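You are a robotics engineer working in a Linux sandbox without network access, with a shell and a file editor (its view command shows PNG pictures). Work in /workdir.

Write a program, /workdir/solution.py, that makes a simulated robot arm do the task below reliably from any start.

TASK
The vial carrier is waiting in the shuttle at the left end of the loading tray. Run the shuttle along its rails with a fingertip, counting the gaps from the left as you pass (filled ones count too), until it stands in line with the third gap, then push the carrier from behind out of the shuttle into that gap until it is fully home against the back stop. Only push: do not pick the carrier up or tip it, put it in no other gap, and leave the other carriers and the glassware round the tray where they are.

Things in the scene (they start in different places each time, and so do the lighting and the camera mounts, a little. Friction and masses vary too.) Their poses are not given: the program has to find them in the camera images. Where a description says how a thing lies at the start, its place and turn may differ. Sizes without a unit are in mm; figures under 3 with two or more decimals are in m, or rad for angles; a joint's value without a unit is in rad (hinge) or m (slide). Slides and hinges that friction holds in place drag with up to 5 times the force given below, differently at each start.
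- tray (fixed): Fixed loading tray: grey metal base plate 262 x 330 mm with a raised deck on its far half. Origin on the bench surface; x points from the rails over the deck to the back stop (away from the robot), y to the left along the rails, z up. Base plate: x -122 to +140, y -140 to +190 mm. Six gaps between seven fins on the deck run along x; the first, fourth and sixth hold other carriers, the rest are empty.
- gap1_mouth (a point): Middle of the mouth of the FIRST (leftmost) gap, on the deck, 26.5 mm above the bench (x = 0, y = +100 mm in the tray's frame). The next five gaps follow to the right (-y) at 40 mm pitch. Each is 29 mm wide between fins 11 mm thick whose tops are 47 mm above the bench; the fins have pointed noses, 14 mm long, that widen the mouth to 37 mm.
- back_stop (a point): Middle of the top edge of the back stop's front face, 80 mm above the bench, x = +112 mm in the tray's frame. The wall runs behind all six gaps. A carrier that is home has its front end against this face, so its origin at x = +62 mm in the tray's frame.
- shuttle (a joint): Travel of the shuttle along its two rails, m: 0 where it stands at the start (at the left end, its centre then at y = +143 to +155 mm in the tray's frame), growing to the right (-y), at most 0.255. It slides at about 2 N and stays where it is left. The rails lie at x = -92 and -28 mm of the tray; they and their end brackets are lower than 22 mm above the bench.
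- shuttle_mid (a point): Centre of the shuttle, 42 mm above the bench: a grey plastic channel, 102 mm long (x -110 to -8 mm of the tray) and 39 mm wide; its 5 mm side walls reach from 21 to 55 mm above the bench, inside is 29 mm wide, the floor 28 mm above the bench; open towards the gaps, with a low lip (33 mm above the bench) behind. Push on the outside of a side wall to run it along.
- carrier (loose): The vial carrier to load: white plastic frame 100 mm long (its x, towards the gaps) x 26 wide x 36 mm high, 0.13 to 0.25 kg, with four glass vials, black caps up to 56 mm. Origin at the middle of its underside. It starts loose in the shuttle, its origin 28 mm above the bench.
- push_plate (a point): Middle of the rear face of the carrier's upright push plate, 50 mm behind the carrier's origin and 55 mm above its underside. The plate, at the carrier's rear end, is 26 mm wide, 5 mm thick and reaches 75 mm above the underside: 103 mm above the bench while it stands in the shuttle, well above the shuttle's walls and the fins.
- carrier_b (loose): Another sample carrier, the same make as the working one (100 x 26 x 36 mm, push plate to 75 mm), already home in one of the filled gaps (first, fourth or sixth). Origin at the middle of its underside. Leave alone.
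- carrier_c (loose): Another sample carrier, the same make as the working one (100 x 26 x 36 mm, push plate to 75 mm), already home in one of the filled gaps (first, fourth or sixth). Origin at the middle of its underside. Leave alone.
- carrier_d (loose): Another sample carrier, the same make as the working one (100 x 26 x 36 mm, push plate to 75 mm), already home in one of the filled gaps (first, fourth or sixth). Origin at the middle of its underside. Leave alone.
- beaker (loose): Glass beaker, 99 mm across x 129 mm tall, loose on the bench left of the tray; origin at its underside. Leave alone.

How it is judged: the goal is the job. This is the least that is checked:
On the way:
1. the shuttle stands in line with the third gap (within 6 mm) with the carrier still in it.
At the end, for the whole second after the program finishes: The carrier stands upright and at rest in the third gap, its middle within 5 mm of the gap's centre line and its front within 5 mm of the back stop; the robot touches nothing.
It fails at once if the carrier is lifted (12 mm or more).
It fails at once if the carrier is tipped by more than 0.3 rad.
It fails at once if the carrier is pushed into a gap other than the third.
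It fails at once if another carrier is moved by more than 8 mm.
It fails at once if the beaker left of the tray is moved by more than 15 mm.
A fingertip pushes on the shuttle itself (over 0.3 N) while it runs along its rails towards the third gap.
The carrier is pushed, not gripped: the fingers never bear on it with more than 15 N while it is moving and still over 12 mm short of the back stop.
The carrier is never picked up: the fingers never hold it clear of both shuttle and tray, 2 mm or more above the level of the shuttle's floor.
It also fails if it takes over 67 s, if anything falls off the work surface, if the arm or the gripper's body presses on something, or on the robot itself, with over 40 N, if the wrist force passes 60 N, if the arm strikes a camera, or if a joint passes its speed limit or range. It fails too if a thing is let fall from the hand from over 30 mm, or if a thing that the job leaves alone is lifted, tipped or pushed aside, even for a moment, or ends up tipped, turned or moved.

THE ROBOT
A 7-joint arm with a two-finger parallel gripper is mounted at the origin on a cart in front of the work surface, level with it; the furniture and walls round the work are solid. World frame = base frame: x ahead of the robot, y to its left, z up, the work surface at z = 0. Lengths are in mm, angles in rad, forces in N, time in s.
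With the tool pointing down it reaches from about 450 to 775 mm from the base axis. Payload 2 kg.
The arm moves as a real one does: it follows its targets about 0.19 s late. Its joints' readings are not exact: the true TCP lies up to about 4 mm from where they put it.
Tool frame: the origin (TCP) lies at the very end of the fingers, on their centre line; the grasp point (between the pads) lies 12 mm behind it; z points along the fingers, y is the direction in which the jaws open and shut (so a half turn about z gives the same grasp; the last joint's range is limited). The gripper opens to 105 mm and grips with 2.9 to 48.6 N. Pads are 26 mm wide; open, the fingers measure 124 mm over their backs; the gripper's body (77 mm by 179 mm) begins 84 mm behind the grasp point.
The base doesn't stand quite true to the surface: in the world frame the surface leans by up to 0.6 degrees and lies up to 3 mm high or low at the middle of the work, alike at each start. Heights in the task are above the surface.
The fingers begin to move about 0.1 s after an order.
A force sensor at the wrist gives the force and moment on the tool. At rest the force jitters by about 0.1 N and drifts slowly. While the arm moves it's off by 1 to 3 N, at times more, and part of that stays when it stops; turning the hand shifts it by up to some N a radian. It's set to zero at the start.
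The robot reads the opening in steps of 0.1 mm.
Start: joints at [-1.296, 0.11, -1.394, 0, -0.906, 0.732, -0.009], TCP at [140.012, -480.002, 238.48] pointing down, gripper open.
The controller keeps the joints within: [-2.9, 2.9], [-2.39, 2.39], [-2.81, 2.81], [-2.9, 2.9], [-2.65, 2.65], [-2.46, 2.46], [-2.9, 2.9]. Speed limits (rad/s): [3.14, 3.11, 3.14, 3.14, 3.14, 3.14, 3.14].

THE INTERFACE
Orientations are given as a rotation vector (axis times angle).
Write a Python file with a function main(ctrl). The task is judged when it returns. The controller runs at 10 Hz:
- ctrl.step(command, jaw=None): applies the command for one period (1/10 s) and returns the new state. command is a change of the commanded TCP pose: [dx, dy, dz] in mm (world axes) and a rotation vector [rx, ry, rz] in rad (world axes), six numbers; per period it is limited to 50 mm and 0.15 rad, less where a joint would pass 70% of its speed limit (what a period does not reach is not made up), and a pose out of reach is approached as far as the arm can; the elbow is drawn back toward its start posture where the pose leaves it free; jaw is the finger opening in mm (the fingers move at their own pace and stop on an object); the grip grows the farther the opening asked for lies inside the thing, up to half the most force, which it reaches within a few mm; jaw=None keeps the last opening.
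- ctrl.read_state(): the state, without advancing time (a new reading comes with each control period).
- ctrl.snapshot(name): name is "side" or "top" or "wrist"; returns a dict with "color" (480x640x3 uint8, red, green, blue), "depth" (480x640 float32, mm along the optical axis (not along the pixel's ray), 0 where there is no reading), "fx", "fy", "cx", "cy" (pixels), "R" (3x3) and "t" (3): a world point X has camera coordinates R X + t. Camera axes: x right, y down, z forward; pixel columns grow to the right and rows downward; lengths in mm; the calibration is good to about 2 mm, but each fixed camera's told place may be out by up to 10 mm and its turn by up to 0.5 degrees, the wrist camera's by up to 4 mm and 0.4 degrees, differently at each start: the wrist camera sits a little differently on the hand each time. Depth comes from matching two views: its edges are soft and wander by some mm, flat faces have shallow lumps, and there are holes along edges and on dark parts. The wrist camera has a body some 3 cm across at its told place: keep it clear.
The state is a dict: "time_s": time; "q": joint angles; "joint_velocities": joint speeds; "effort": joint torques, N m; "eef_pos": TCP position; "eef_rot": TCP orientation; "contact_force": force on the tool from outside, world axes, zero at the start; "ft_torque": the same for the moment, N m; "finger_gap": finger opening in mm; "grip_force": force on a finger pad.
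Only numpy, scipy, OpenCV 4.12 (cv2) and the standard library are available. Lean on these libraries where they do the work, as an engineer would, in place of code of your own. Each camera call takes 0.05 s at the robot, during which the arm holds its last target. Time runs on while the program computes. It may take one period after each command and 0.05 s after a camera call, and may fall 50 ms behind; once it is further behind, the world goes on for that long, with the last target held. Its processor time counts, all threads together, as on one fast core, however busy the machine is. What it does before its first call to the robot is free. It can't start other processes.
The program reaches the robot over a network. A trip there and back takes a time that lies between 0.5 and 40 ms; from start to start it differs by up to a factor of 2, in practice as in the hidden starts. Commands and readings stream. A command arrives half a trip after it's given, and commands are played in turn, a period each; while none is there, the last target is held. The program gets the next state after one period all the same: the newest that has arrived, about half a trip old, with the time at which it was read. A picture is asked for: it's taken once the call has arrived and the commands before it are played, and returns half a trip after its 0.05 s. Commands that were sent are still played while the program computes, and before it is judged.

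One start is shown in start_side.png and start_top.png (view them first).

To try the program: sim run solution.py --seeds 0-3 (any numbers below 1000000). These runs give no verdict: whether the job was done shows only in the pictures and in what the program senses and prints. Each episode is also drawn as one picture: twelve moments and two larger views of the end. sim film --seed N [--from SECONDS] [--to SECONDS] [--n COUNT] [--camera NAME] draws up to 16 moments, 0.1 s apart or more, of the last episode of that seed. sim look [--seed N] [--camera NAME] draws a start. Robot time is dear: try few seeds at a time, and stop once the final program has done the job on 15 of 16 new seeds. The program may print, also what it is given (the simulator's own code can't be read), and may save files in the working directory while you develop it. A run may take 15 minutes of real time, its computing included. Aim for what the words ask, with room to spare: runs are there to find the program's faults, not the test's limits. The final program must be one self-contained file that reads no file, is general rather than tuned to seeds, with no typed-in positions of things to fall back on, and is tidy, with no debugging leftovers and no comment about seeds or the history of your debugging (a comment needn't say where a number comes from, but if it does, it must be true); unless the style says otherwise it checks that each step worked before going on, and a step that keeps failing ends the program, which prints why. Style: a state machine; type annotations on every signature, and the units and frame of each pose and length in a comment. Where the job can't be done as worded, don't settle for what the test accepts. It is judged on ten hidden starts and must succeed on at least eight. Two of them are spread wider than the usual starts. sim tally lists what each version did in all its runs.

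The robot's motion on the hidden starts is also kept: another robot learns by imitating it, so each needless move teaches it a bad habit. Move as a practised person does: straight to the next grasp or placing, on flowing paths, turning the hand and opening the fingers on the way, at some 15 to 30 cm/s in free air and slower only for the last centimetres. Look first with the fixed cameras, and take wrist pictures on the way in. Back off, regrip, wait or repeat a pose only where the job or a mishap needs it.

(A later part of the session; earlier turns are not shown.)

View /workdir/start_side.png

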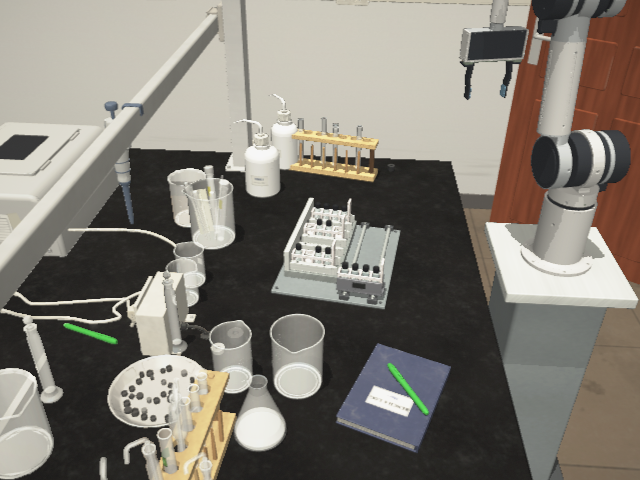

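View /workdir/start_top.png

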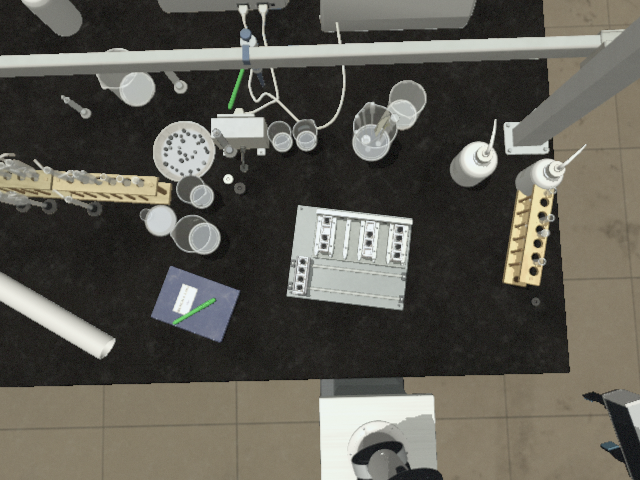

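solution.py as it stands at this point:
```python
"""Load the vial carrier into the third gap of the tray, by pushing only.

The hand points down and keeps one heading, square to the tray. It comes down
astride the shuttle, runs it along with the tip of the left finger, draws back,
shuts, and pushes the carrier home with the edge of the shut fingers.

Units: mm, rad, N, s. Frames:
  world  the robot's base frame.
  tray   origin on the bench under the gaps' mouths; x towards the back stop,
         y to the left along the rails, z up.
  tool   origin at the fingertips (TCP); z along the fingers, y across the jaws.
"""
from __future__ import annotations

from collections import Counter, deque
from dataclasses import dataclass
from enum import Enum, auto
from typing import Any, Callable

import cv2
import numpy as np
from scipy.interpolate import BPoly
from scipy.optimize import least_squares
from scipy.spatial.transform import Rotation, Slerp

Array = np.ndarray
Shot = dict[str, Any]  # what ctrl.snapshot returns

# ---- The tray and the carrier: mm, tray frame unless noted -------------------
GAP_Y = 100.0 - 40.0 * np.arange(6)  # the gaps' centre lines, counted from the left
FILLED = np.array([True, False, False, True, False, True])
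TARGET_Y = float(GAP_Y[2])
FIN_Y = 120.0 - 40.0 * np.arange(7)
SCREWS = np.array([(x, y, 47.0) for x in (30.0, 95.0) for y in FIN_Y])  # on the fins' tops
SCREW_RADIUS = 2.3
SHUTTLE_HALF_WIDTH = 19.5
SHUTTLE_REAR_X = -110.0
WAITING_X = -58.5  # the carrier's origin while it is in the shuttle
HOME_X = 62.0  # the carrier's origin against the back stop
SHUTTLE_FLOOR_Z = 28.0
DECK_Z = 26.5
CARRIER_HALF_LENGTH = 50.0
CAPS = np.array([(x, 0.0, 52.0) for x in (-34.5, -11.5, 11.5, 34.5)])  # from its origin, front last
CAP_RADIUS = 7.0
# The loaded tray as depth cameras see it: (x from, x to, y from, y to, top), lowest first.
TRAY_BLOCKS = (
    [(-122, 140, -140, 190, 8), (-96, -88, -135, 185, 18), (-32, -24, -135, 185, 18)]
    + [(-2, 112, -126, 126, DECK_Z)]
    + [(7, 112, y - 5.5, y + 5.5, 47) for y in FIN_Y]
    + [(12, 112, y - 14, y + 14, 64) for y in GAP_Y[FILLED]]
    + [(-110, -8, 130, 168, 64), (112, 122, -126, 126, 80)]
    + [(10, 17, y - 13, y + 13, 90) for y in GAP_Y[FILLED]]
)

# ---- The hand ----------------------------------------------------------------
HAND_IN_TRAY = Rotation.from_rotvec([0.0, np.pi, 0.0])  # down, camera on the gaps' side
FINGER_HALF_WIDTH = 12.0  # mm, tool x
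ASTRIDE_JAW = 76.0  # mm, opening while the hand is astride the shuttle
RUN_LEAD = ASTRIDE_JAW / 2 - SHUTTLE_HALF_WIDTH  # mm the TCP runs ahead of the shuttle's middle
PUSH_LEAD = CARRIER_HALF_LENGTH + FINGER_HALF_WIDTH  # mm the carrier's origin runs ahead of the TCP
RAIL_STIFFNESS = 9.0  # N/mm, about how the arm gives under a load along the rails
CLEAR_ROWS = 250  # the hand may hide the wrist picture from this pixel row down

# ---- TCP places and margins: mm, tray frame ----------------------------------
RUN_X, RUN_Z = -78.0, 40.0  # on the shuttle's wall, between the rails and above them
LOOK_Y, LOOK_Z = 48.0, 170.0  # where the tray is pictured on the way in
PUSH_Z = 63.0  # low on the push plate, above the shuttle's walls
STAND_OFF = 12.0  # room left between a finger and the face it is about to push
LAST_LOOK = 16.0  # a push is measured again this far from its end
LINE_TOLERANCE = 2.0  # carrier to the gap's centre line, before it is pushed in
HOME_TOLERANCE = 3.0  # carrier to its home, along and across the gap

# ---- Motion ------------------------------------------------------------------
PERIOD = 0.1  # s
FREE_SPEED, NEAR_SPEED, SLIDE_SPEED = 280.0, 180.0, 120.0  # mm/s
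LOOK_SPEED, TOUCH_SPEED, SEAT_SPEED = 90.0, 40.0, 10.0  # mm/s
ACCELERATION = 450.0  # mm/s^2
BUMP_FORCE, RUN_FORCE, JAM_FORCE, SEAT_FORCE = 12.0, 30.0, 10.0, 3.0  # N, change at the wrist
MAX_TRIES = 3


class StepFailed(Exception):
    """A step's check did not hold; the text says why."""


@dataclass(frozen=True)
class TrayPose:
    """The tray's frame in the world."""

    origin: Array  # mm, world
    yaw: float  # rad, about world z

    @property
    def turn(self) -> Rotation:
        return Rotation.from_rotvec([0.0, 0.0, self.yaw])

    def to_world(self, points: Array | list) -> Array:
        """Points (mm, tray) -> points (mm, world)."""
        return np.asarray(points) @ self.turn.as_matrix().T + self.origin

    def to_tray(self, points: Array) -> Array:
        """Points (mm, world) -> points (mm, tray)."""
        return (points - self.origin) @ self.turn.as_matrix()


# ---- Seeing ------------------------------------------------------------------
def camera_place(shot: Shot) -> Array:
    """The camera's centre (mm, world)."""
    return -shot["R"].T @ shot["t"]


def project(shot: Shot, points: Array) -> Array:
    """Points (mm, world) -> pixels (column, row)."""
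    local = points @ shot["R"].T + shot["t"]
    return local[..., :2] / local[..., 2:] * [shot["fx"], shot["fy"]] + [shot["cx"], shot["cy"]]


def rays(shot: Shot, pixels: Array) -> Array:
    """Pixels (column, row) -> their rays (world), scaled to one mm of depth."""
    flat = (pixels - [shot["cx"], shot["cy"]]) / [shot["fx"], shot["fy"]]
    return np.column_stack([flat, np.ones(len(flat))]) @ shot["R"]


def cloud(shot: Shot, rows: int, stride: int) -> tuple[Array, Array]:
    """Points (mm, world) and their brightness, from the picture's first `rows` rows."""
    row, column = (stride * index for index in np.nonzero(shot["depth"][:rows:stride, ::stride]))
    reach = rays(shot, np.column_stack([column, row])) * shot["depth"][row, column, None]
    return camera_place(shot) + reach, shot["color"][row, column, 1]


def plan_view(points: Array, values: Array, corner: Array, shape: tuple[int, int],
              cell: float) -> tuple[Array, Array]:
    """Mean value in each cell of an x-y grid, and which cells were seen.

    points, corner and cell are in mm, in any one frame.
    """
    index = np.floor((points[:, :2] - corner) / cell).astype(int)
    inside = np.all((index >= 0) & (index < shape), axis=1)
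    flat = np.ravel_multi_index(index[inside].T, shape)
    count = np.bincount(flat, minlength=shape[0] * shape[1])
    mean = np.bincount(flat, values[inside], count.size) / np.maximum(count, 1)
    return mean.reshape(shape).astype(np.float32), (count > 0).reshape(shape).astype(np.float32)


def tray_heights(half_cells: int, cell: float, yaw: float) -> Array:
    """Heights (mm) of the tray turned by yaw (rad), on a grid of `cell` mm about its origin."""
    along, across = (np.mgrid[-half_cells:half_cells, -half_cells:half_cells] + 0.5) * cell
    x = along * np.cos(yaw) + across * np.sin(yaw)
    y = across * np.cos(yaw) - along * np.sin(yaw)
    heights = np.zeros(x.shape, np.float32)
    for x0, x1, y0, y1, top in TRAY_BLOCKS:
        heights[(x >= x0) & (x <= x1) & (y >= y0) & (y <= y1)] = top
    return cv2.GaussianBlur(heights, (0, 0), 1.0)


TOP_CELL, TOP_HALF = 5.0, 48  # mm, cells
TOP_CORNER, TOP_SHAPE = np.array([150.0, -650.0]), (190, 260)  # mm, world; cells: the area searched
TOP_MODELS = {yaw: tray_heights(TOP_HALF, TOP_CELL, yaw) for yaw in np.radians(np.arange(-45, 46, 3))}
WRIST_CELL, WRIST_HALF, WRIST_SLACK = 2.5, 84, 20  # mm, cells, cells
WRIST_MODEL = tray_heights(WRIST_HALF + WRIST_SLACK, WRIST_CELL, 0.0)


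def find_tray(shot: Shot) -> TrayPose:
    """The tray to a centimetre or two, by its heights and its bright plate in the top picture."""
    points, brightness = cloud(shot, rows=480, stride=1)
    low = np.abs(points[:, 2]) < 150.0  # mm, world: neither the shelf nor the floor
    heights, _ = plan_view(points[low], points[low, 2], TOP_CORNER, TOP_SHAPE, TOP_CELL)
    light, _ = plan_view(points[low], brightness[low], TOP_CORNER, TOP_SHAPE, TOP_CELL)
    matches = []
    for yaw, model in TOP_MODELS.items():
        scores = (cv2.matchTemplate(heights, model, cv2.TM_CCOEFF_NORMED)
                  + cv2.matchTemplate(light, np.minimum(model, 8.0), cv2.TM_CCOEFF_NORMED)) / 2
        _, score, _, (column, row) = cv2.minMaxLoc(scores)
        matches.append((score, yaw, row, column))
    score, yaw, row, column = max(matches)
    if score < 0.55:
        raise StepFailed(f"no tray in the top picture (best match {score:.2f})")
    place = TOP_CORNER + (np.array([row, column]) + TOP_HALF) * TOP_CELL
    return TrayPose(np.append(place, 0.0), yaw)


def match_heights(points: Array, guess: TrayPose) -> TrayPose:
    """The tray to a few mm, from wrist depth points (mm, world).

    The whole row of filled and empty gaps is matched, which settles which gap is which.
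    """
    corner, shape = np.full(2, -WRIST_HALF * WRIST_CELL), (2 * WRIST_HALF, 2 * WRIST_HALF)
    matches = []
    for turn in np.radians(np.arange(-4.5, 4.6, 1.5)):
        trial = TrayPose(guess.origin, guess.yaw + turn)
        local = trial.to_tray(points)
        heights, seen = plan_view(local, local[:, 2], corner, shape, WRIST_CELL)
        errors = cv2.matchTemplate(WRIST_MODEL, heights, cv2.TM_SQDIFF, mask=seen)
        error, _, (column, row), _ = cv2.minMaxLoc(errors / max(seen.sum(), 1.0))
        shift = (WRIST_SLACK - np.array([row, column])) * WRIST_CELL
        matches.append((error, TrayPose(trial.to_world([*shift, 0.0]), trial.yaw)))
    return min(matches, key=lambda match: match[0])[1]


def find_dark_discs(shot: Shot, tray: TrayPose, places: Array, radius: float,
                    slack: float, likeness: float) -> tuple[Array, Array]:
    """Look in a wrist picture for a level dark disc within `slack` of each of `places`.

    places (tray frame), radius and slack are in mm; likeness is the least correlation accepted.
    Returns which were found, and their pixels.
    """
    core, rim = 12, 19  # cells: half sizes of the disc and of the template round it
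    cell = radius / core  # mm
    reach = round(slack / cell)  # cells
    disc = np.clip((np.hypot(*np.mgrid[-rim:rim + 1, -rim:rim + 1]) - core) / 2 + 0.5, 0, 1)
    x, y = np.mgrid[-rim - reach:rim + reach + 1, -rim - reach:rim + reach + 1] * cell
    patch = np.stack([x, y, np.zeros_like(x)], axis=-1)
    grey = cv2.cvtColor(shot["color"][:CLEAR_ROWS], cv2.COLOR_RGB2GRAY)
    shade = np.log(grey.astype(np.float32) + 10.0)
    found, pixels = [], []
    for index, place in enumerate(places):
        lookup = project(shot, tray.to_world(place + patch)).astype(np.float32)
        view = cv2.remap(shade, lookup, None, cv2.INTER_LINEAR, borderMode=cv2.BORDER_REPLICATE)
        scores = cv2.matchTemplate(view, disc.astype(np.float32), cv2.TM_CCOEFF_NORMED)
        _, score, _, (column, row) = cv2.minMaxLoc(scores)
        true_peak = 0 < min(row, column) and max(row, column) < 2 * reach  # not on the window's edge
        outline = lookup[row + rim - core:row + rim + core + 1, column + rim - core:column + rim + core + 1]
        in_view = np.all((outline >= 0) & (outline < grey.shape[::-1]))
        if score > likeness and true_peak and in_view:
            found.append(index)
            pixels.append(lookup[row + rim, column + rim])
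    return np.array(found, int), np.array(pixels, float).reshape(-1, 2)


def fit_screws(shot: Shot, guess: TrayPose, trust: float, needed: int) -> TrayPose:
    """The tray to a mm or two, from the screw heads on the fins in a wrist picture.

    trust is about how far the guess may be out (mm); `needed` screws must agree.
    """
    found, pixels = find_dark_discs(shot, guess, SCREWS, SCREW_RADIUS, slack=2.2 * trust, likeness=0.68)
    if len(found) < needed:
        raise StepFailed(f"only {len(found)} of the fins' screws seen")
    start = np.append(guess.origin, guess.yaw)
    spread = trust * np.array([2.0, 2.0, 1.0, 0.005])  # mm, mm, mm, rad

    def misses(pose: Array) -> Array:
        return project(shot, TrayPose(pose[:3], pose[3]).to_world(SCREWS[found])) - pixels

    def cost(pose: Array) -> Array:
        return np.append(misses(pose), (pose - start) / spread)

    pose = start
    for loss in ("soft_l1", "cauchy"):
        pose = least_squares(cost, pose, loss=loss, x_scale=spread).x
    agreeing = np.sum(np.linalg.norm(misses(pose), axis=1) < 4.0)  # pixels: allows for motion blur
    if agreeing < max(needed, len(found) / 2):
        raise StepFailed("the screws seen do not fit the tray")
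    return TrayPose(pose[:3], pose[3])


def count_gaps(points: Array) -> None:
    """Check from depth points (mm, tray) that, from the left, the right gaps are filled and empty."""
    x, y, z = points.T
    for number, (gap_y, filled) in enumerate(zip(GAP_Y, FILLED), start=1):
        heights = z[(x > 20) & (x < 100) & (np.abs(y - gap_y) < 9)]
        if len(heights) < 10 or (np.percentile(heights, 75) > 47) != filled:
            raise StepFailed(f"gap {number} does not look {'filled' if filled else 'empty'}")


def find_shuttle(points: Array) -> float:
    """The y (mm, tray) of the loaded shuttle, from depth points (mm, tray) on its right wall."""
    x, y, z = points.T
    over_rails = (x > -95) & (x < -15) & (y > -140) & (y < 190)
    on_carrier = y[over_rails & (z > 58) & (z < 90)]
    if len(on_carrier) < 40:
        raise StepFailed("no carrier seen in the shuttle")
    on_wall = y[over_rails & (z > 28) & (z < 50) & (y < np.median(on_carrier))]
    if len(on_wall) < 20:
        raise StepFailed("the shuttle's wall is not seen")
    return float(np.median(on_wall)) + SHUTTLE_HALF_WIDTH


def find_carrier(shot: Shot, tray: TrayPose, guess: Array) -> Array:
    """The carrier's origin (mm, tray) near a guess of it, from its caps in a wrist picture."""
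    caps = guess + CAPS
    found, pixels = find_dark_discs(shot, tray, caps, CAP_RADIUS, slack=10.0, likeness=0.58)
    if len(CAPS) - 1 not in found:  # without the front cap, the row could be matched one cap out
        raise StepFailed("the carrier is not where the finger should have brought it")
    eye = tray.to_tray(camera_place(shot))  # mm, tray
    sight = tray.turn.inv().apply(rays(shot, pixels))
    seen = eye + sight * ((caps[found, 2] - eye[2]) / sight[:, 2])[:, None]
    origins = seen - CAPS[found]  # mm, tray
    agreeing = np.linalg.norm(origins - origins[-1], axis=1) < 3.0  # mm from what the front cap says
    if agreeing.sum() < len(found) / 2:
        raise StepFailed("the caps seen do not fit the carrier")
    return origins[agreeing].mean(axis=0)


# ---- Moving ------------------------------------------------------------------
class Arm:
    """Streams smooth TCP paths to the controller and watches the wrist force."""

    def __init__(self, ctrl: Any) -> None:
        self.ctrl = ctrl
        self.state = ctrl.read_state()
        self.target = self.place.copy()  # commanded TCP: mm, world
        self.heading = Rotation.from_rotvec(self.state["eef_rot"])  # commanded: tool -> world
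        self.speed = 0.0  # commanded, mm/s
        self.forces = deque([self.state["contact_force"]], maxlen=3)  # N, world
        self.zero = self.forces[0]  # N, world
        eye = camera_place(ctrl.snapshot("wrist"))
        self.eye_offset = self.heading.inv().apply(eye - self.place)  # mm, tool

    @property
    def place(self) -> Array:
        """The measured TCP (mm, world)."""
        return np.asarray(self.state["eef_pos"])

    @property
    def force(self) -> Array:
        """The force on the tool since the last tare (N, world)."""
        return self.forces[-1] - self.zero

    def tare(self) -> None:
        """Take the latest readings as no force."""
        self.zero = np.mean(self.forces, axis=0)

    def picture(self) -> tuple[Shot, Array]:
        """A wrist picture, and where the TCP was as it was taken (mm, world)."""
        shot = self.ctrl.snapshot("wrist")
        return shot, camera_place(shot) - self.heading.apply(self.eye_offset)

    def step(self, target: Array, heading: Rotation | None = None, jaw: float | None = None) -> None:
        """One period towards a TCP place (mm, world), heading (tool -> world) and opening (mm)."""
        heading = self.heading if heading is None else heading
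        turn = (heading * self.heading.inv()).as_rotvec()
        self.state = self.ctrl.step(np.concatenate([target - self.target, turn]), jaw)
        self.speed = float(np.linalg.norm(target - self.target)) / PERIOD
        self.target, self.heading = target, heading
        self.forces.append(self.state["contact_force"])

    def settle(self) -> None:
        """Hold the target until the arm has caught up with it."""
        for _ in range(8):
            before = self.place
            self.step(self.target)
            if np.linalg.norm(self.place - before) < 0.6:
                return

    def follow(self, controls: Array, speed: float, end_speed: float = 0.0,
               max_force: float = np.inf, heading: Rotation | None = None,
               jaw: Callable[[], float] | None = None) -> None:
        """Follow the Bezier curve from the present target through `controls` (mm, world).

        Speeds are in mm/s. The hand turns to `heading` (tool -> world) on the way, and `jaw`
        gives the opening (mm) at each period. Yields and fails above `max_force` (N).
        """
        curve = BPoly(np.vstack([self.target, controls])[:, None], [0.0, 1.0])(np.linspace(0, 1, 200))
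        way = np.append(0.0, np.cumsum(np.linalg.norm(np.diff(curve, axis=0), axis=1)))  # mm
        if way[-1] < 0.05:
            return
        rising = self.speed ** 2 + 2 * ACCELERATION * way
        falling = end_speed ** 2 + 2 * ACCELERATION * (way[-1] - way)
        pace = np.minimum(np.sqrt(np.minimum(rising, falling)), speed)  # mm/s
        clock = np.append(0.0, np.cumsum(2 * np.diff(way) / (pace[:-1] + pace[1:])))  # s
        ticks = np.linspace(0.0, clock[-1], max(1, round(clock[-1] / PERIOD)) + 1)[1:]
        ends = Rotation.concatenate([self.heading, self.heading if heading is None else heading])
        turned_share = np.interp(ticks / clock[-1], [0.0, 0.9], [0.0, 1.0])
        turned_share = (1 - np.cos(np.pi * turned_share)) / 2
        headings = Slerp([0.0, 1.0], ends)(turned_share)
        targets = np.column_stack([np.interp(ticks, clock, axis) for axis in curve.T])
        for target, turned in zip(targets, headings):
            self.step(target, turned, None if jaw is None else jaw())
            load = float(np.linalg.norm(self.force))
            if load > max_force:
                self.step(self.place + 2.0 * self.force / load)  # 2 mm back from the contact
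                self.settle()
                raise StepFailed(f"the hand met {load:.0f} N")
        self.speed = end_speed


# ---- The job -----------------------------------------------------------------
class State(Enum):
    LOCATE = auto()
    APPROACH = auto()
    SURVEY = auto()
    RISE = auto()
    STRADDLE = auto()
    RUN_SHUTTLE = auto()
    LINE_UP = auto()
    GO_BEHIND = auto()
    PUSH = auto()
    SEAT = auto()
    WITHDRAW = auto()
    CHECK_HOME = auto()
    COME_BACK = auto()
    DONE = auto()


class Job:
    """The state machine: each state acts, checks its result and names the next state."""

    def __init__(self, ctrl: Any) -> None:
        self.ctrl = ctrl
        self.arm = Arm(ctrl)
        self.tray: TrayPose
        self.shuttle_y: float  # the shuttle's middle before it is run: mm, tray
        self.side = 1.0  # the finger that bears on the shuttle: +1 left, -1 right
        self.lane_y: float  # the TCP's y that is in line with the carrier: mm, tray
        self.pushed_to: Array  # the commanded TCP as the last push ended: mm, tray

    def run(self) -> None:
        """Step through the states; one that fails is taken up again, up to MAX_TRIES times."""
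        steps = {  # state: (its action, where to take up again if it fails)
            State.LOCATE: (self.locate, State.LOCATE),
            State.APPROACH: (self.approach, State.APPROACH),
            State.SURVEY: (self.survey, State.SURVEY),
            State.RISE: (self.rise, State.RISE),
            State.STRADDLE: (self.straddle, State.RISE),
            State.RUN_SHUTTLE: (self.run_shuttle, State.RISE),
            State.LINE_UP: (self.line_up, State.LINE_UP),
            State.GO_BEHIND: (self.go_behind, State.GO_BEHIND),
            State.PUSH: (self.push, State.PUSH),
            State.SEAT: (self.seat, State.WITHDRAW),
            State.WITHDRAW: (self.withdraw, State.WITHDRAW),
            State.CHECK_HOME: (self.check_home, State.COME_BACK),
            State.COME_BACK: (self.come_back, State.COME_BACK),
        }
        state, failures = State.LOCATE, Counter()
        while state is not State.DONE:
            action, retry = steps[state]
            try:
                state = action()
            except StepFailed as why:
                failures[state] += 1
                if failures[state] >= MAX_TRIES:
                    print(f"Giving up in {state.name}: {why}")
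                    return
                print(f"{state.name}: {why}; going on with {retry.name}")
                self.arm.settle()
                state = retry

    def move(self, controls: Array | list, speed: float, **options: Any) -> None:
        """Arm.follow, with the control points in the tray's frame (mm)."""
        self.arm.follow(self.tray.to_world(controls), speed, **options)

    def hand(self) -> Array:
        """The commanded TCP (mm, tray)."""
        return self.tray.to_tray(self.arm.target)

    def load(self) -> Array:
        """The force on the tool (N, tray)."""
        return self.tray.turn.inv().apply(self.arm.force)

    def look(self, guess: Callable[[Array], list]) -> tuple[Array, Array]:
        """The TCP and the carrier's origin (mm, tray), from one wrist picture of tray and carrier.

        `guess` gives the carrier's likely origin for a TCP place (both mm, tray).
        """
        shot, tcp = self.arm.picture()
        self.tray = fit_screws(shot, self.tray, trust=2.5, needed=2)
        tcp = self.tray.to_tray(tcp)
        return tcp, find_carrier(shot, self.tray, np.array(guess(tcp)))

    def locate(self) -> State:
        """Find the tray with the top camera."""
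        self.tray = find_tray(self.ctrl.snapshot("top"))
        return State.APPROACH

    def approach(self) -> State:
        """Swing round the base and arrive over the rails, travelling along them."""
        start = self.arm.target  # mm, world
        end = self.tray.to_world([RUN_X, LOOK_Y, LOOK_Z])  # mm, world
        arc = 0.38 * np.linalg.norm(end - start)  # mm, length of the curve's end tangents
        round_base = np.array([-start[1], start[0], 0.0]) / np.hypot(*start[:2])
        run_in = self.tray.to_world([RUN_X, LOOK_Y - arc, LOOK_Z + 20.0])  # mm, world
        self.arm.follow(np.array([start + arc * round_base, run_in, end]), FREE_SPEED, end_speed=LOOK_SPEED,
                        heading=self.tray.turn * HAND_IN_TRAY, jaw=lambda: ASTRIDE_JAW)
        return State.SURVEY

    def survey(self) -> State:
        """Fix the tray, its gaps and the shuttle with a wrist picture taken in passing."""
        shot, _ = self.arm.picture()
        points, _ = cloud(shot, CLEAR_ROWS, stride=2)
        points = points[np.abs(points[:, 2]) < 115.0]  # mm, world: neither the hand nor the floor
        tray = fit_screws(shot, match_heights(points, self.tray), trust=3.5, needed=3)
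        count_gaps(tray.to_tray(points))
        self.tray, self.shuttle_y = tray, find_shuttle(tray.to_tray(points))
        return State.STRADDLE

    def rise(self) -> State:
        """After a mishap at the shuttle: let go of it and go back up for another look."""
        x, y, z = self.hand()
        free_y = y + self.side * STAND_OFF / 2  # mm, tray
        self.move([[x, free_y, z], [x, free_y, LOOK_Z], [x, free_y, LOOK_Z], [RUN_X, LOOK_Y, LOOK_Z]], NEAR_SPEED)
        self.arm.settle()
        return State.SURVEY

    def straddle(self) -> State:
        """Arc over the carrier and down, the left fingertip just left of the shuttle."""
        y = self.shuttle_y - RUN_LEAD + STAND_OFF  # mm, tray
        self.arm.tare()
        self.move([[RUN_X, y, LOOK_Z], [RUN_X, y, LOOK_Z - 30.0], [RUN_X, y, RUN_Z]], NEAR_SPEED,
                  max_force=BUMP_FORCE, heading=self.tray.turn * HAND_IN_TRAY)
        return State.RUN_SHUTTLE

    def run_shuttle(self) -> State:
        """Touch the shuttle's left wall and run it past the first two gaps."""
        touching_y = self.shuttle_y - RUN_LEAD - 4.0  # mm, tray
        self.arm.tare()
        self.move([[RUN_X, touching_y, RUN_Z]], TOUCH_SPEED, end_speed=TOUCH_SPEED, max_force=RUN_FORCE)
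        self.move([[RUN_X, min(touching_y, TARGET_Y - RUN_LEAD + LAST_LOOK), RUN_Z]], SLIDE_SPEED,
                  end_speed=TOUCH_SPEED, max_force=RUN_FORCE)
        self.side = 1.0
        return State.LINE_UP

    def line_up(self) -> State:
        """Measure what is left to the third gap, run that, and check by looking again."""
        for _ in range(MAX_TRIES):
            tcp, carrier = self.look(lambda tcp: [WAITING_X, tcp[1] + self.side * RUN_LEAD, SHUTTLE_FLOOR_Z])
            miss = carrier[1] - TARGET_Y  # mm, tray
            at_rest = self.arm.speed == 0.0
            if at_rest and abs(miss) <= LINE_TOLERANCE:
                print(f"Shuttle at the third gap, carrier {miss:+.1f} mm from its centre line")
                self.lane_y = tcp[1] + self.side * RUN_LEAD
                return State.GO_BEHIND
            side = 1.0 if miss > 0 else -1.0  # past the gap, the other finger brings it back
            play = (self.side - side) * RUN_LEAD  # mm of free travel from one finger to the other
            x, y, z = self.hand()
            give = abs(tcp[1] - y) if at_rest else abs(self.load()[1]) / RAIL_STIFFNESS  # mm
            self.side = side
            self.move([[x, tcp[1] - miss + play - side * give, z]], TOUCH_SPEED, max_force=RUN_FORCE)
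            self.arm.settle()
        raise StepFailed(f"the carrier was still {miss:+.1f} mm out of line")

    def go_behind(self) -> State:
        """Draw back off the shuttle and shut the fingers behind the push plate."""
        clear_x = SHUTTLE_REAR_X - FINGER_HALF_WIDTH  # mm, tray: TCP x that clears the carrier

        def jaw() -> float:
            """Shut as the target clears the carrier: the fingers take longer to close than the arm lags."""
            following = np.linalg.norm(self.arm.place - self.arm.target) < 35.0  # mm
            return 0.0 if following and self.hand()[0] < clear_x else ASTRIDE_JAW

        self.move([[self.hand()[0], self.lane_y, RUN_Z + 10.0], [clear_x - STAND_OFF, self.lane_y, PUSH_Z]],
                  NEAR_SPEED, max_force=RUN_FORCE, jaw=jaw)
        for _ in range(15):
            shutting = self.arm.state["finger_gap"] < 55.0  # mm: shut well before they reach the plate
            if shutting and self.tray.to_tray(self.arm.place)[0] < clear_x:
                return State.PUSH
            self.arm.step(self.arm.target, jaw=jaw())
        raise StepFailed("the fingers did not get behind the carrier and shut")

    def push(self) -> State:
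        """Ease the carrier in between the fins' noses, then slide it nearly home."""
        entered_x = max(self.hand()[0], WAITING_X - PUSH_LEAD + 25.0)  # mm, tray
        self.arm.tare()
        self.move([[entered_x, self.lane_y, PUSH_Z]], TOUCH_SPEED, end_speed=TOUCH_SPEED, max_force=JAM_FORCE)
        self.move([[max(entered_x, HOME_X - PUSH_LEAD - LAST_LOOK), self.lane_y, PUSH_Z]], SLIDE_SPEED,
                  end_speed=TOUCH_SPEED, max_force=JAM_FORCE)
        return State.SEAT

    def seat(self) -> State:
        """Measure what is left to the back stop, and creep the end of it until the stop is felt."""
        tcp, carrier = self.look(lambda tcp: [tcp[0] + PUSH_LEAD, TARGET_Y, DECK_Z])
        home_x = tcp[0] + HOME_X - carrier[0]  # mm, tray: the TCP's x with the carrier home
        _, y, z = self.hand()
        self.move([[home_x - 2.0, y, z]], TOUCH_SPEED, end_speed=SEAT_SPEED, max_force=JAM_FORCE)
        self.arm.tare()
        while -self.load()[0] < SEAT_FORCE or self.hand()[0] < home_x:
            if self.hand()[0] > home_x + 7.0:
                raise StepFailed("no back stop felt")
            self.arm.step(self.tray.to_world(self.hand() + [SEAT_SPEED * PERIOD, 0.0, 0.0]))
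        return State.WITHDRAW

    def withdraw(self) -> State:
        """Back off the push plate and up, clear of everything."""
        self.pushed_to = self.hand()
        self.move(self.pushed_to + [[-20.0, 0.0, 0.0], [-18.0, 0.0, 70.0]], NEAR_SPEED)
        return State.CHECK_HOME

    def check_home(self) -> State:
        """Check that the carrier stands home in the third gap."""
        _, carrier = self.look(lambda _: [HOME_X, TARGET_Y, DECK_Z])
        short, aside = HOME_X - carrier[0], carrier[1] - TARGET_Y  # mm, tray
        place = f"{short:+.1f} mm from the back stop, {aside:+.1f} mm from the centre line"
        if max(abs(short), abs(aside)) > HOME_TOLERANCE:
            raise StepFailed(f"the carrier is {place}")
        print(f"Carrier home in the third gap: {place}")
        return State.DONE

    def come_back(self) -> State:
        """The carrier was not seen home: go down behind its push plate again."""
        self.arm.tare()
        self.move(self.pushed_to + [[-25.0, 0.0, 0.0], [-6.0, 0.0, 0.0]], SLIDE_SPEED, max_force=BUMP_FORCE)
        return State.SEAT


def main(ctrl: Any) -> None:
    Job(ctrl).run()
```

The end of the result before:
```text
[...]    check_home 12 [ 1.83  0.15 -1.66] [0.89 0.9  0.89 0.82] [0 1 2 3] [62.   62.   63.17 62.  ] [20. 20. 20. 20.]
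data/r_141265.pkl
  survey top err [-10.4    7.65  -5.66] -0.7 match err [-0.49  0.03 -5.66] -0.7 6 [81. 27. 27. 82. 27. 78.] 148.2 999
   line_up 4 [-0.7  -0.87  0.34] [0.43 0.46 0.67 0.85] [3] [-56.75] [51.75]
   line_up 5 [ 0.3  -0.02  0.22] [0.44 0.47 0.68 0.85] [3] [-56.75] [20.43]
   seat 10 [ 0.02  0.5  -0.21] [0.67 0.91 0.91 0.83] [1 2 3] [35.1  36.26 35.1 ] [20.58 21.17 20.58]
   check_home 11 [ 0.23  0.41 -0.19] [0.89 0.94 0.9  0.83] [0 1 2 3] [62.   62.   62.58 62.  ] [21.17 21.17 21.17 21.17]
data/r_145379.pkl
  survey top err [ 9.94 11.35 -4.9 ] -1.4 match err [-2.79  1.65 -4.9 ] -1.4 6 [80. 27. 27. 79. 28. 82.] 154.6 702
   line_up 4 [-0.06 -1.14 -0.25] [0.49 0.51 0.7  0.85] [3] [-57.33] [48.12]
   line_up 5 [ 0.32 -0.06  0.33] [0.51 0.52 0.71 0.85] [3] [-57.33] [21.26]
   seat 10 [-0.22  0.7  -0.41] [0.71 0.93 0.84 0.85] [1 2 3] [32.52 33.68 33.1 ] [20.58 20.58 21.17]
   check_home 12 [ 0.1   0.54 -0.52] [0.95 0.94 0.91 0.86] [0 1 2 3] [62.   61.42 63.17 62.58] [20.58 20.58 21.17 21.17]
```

```bash
cd /workdir; cat > edit5.py <<'E'
s=open('solution.py').read()
def rep(a,b):
    global s
    assert s.count(a)==1,a
    s=s.replace(a,b)
rep(" < SEAT_FORCE or self.hand()[0] < home_x:"," < SEAT_FORCE:")
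rep("self.pushed_to = self.hand()","self.pushed_to = self.tray.to_tray(self.arm.place)")
rep("# the commanded TCP as the last","# the measured TCP as the last")
rep("self.move(self.pushed_to + [[-20.0, 0.0, 0.0], [-18.0, 0.0, 70.0]], NEAR_SPEED)","self.move(self.hand() + [[-20.0, 0.0, 0.0], [-18.0, 0.0, 70.0]], NEAR_SPEED)")
rep("[-6.0, 0.0, 0.0]], SLIDE_SPEED, max_force=BUMP_FORCE)\n","[-1.0, 0.0, 0.0]], SLIDE_SPEED, max_force=BUMP_FORCE)\n        self.arm.settle()\n")
rep("trust=2.5, needed=2","trust=3.0, needed=2")
open('solution.py','w').write(s)
E
python3 edit5.py; (cat solution.py; echo; cat t.txt; echo "    Faulty(ctrl).run()") > inj.py; sim run inj.py --seeds 5; sim run solution.py --seeds 100-107
```

```text
seed 5: ran (15.8 s, 0.07 s of it while the program computed)
  peaks (forces smoothed over 0.04 s; joint_speed as a share of its limit): {'wrist_N': 9.34, 'joint_speed': 0.18}
  printed:
    shuttle at 148.23622703064638
    Shuttle at the third gap, carrier -0.4 mm from its centre line
    SEAT: injected; going on with WITHDRAW
    CHECK_HOME: the carrier is not where the finger should have brought it; going on with COME_BACK
    Carrier home in the third gap: -0.3 mm from the back stop, -0.6 mm from the centre line
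seed 5 drawn, picture: /workdir/pics/film_26_5.png
1 run
seed 100: ran (13.02 s, 0.08 s of it while the program computed)
  peaks (forces smoothed over 0.04 s; joint_speed as a share of its limit): {'wrist_N': 12.52, 'joint_speed': 0.19}
  printed:
    Shuttle at the third gap, carrier -0.6 mm from its centre line
    Carrier home in the third gap: -0.1 mm from the back stop, -0.6 mm from the centre line
seed 101: ran (13.03 s, 0.07 s of it while the program computed)
  peaks (forces smoothed over 0.04 s; joint_speed as a share of its limit): {'wrist_N': 10.12, 'joint_speed': 0.18}
  printed:
    Shuttle at the third gap, carrier +1.3 mm from its centre line
    Carrier home in the third gap: -0.6 mm from the back stop, +1.8 mm from the centre line
seed 102: ran (12.83 s, 0.09 s of it while the program computed)
  peaks (forces smoothed over 0.04 s; joint_speed as a share of its limit): {'wrist_N': 12.6, 'joint_speed': 0.2}
  printed:
    Shuttle at the third gap, carrier +0.2 mm from its centre line
    Carrier home in the third gap: -0.1 mm from the back stop, +1.2 mm from the centre line
seed 103: ran (12.76 s, 0.09 s of it while the program computed)
  peaks (forces smoothed over 0.04 s; joint_speed as a share of its limit): {'wrist_N': 10.4, 'joint_speed': 0.19}
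  printed:
    Shuttle at the third gap, carrier +0.5 mm from its centre line
    Carrier home in the third gap: -0.6 mm from the back stop, +1.6 mm from the centre line
seed 104: ran (12.82 s, 0.07 s of it while the program computed)
  peaks (forces smoothed over 0.04 s; joint_speed as a share of its limit): {'wrist_N': 11.09, 'joint_speed': 0.19}
  printed:
    Shuttle at the third gap, carrier +0.5 mm from its centre line
    Carrier home in the third gap: -0.4 mm from the back stop, +0.6 mm from the centre line
seed 105: ran (12.57 s, 0.08 s of it while the program computed)
  peaks (forces smoothed over 0.04 s; joint_speed as a share of its limit): {'wrist_N': 12.89, 'joint_speed': 0.19}
  printed:
    Shuttle at the third gap, carrier +0.4 mm from its centre line
    Carrier home in the third gap: -0.1 mm from the back stop, +1.3 mm from the centre line
seed 106: ran (12.33 s, 0.08 s of it while the program computed)
  peaks (forces smoothed over 0.04 s; joint_speed as a share of its limit): {'wrist_N': 9.74, 'joint_speed': 0.18}
  printed:
    Shuttle at the third gap, carrier +0.6 mm from its centre line
    Carrier home in the third gap: -0.4 mm from the back stop, +1.2 mm from the centre line
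seed 107: ran (12.54 s, 0.08 s of it while the program computed)
  peaks (forces smoothed over 0.04 s; joint_speed as a share of its limit): {'wrist_N': 11.17, 'joint_speed': 0.18}
  printed:
    Shuttle at the third gap, carrier +0.4 mm from its centre line
    Carrier home in the third gap: -0.1 mm from the back stop, +1.2 mm from the centre line
seed 100 drawn, picture: /workdir/pics/film_34_100.png
seed 101 drawn, picture: /workdir/pics/film_34_101.png
seed 102 drawn, picture: /workdir/pics/film_34_102.png
seed 103 drawn, picture: /workdir/pics/film_34_103.png
seed 104 drawn, picture: /workdir/pics/film_34_104.png
seed 105 drawn, picture: /workdir/pics/film_34_105.png
seed 106 drawn, picture: /workdir/pics/film_34_106.png
seed 107 drawn, picture: /workdir/pics/film_34_107.png
8 run
```

```bash
cd /workdir; sim run solution.py --seeds 108-115 | grep -v drawn; cat > m.py <<'E'
import cv2,glob,numpy as np
W=[];T=[]
for s in range(100,116):
    im=cv2.imread(glob.glob(f'pics/film_*_{s}.png')[0]); W.append(cv2.resize(im[675:975,0:600],(480,240),interpolation=cv2.INTER_AREA)); T.append(im[745:1025,680:1160])
for n,L in(('a',W),('w',T)): cv2.imwrite(n+'.png',np.vstack([np.hstack(L[i:i+4]) for i in range(0,16,4)]))
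E
python3 m.py; sim film --seed 109 --from 3 --to 11.5 --n 16 --camera wrist; sim tally | tail -8
```

View /workdir/a.png

View /workdir/w.png

```text
seed 108: ran (12.74 s, 0.08 s of it while the program computed)
  peaks (forces smoothed over 0.04 s; joint_speed as a share of its limit): {'wrist_N': 9.82, 'joint_speed': 0.17}
  printed:
    Shuttle at the third gap, carrier -0.4 mm from its centre line
    Carrier home in the third gap: -0.6 mm from the back stop, +1.2 mm from the centre line
seed 109: ran (12.62 s, 0.07 s of it while the program computed)
  peaks (forces smoothed over 0.04 s; joint_speed as a share of its limit): {'wrist_N': 11.74, 'joint_speed': 0.18}
  printed:
    Shuttle at the third gap, carrier +1.6 mm from its centre line
    Carrier home in the third gap: -0.1 mm from the back stop, +1.2 mm from the centre line
seed 110: ran (12.82 s, 0.07 s of it while the program computed)
  peaks (forces smoothed over 0.04 s; joint_speed as a share of its limit): {'wrist_N': 11.04, 'joint_speed': 0.18}
  printed:
    Shuttle at the third gap, carrier +0.2 mm from its centre line
    Carrier home in the third gap: -0.4 mm from the back stop, +1.6 mm from the centre line
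seed 111: ran (12.74 s, 0.07 s of it while the program computed)
  peaks (forces smoothed over 0.04 s; joint_speed as a share of its limit): {'wrist_N': 11.53, 'joint_speed': 0.18}
  printed:
    Shuttle at the third gap, carrier +0.2 mm from its centre line
    Carrier home in the third gap: -0.3 mm from the back stop, +0.9 mm from the centre line
seed 112: ran (12.4 s, 0.07 s of it while the program computed)
  peaks (forces smoothed over 0.04 s; joint_speed as a share of its limit): {'wrist_N': 11.74, 'joint_speed': 0.19}
  printed:
    Shuttle at the third gap, carrier -0.7 mm from its centre line
    Carrier home in the third gap: -0.4 mm from the back stop, +0.7 mm from the centre line
seed 113: ran (12.63 s, 0.08 s of it while the program computed)
  peaks (forces smoothed over 0.04 s; joint_speed as a share of its limit): {'wrist_N': 12.77, 'joint_speed': 0.18}
  printed:
    Shuttle at the third gap, carrier +0.4 mm from its centre line
    Carrier home in the third gap: -0.1 mm from the back stop, +1.6 mm from the centre line
seed 114: ran (12.66 s, 0.08 s of it while the program computed)
  peaks (forces smoothed over 0.04 s; joint_speed as a share of its limit): {'wrist_N': 11.06, 'joint_speed': 0.18}
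  printed:
    Shuttle at the third gap, carrier -0.9 mm from its centre line
    Carrier home in the third gap: -0.3 mm from the back stop, +1.2 mm from the centre line
seed 115: ran (12.62 s, 0.07 s of it while the program computed)
  peaks (forces smoothed over 0.04 s; joint_speed as a share of its limit): {'wrist_N': 10.68, 'joint_speed': 0.18}
  printed:
    Shuttle at the third gap, carrier +0.6 mm from its centre line
    Carrier home in the third gap: -0.1 mm from the back stop, +1.2 mm from the centre line
8 run
picture: /workdir/pics/part_0_109.png
version 3, dev.py: 1 runs, on seeds 0; peak wrist force 12 N, highest fall 0 mm, largest shift of a thing to be left alone 0 mm
version 4, dev.py: 5 runs, on seeds 1-5; peak wrist force 13 N, highest fall 0 mm, largest shift of a thing to be left alone 0 mm
version 5, dev.py: 6 runs, on seeds 10-15; peak wrist force 13 N, highest fall 0 mm, largest shift of a thing to be left alone 0 mm
version 6, dev.py: 4 runs, on seeds 13,15-17; peak wrist force 12 N, highest fall 0 mm, largest shift of a thing to be left alone 0 mm
version 7, inj.py: 1 runs, on seeds 5; peak wrist force 5 N, highest fall 0 mm, largest shift of a thing to be left alone 0 mm
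version 8, inj.py: 1 runs, on seeds 5; peak wrist force 30 N, highest fall 0 mm, largest shift of a thing to be left alone 0 mm
version 9, inj.py: 1 runs, on seeds 5; peak wrist force 9 N, highest fall 0 mm, largest shift of a thing to be left alone 0 mm
version 10, solution.py as it stands: 16 runs, on seeds 100-115; peak wrist force 13 N, highest fall 0 mm, largest shift of a thing to be left alone 0 mm
```

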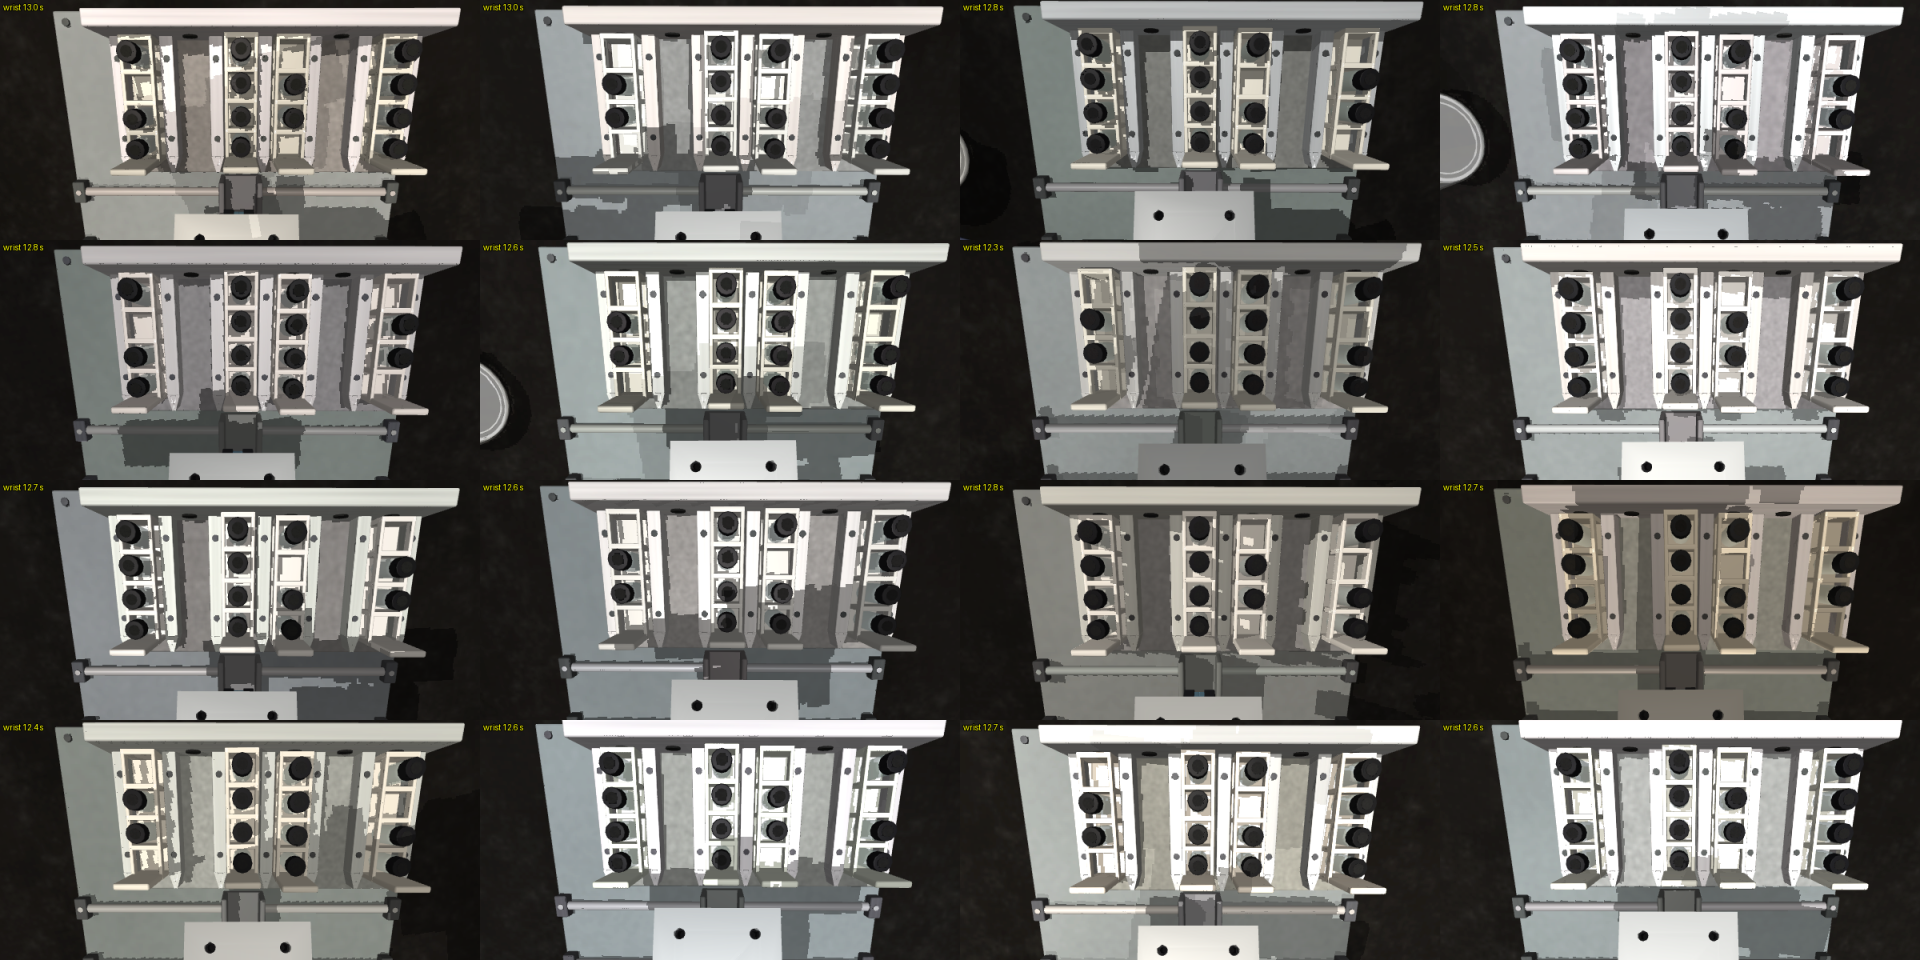

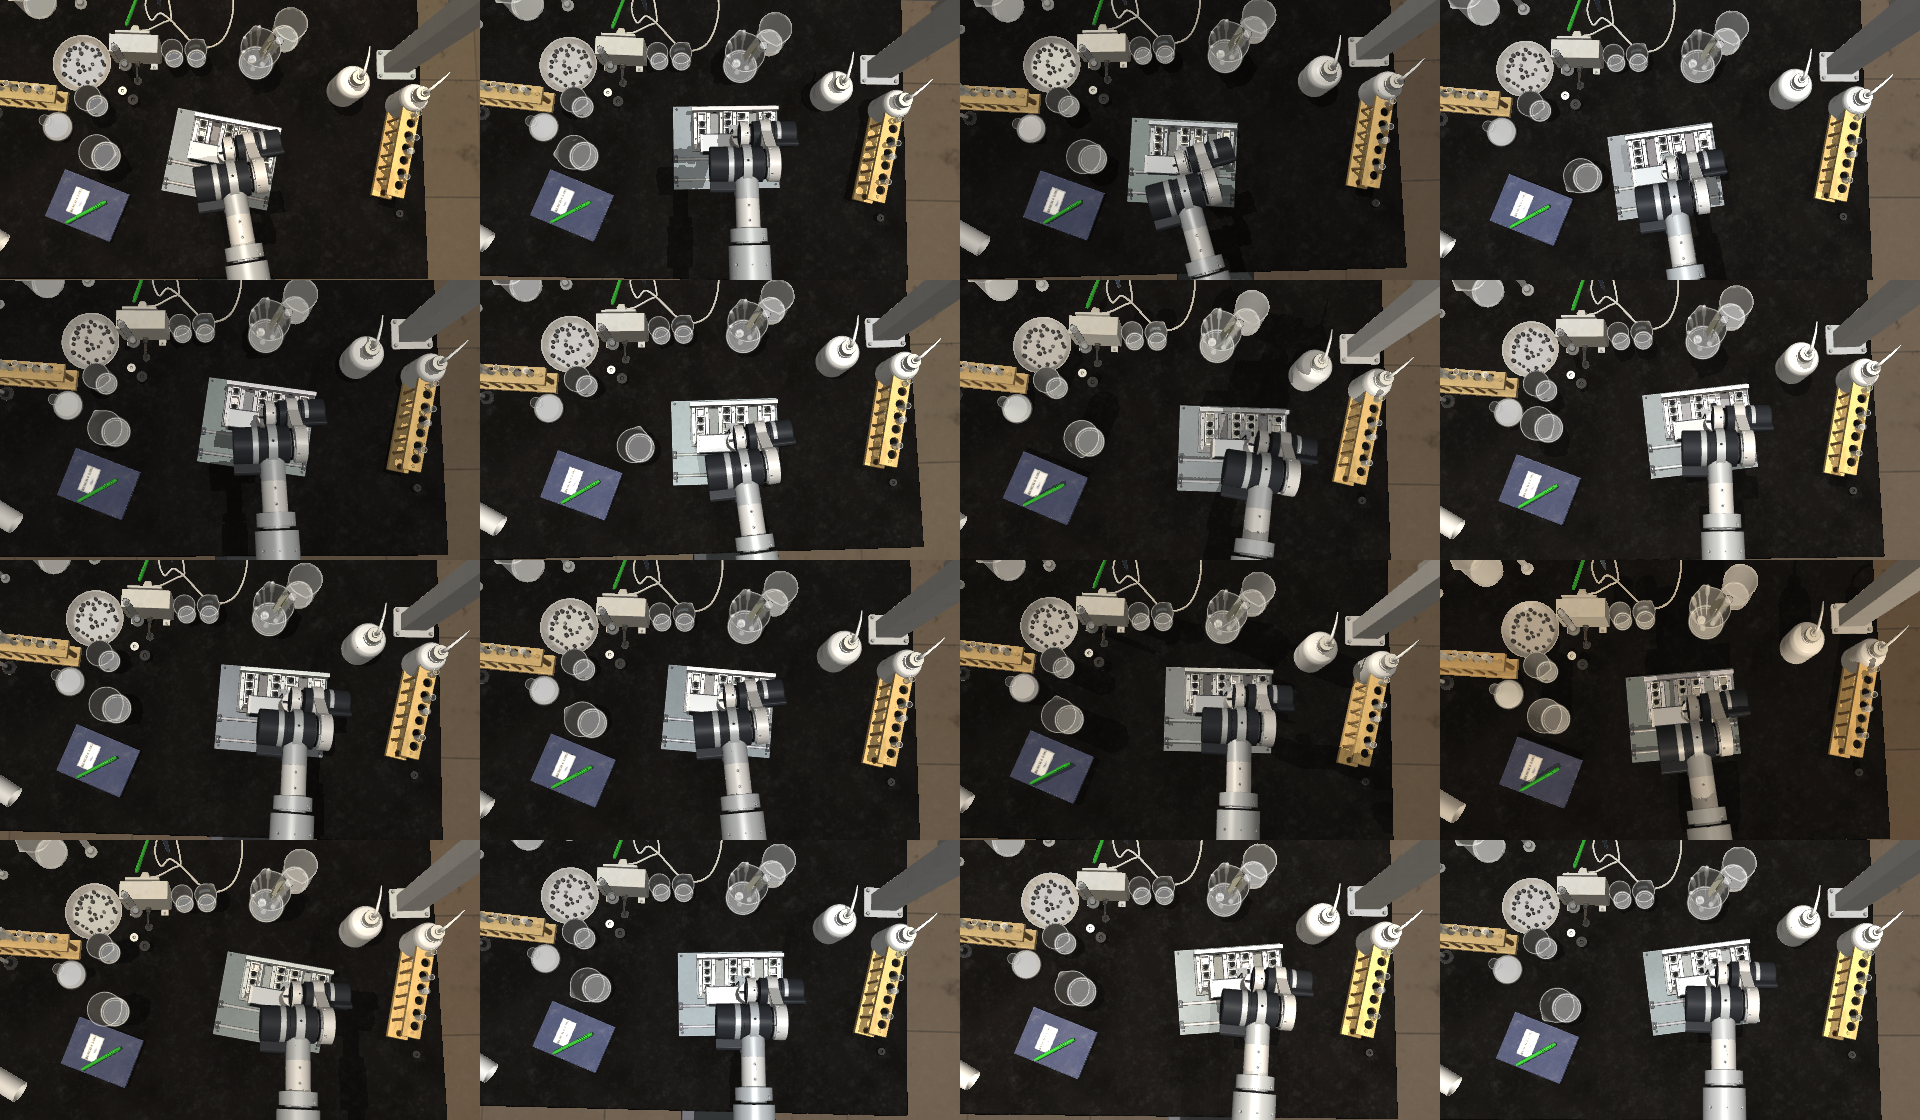

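```bash
cd /workdir; ls *.py | grep -v '^solution.py$' | xargs rm; rm -rf data __pycache__ a.png w.png t.txt; ls; sim tally | tail -1
```

```text
pics
solution.py
start_side.png
start_top.png
version 10, solution.py as it stands: 16 runs, on seeds 100-115; peak wrist force 13 N, highest fall 0 mm, largest shift of a thing to be left alone 0 mm
```

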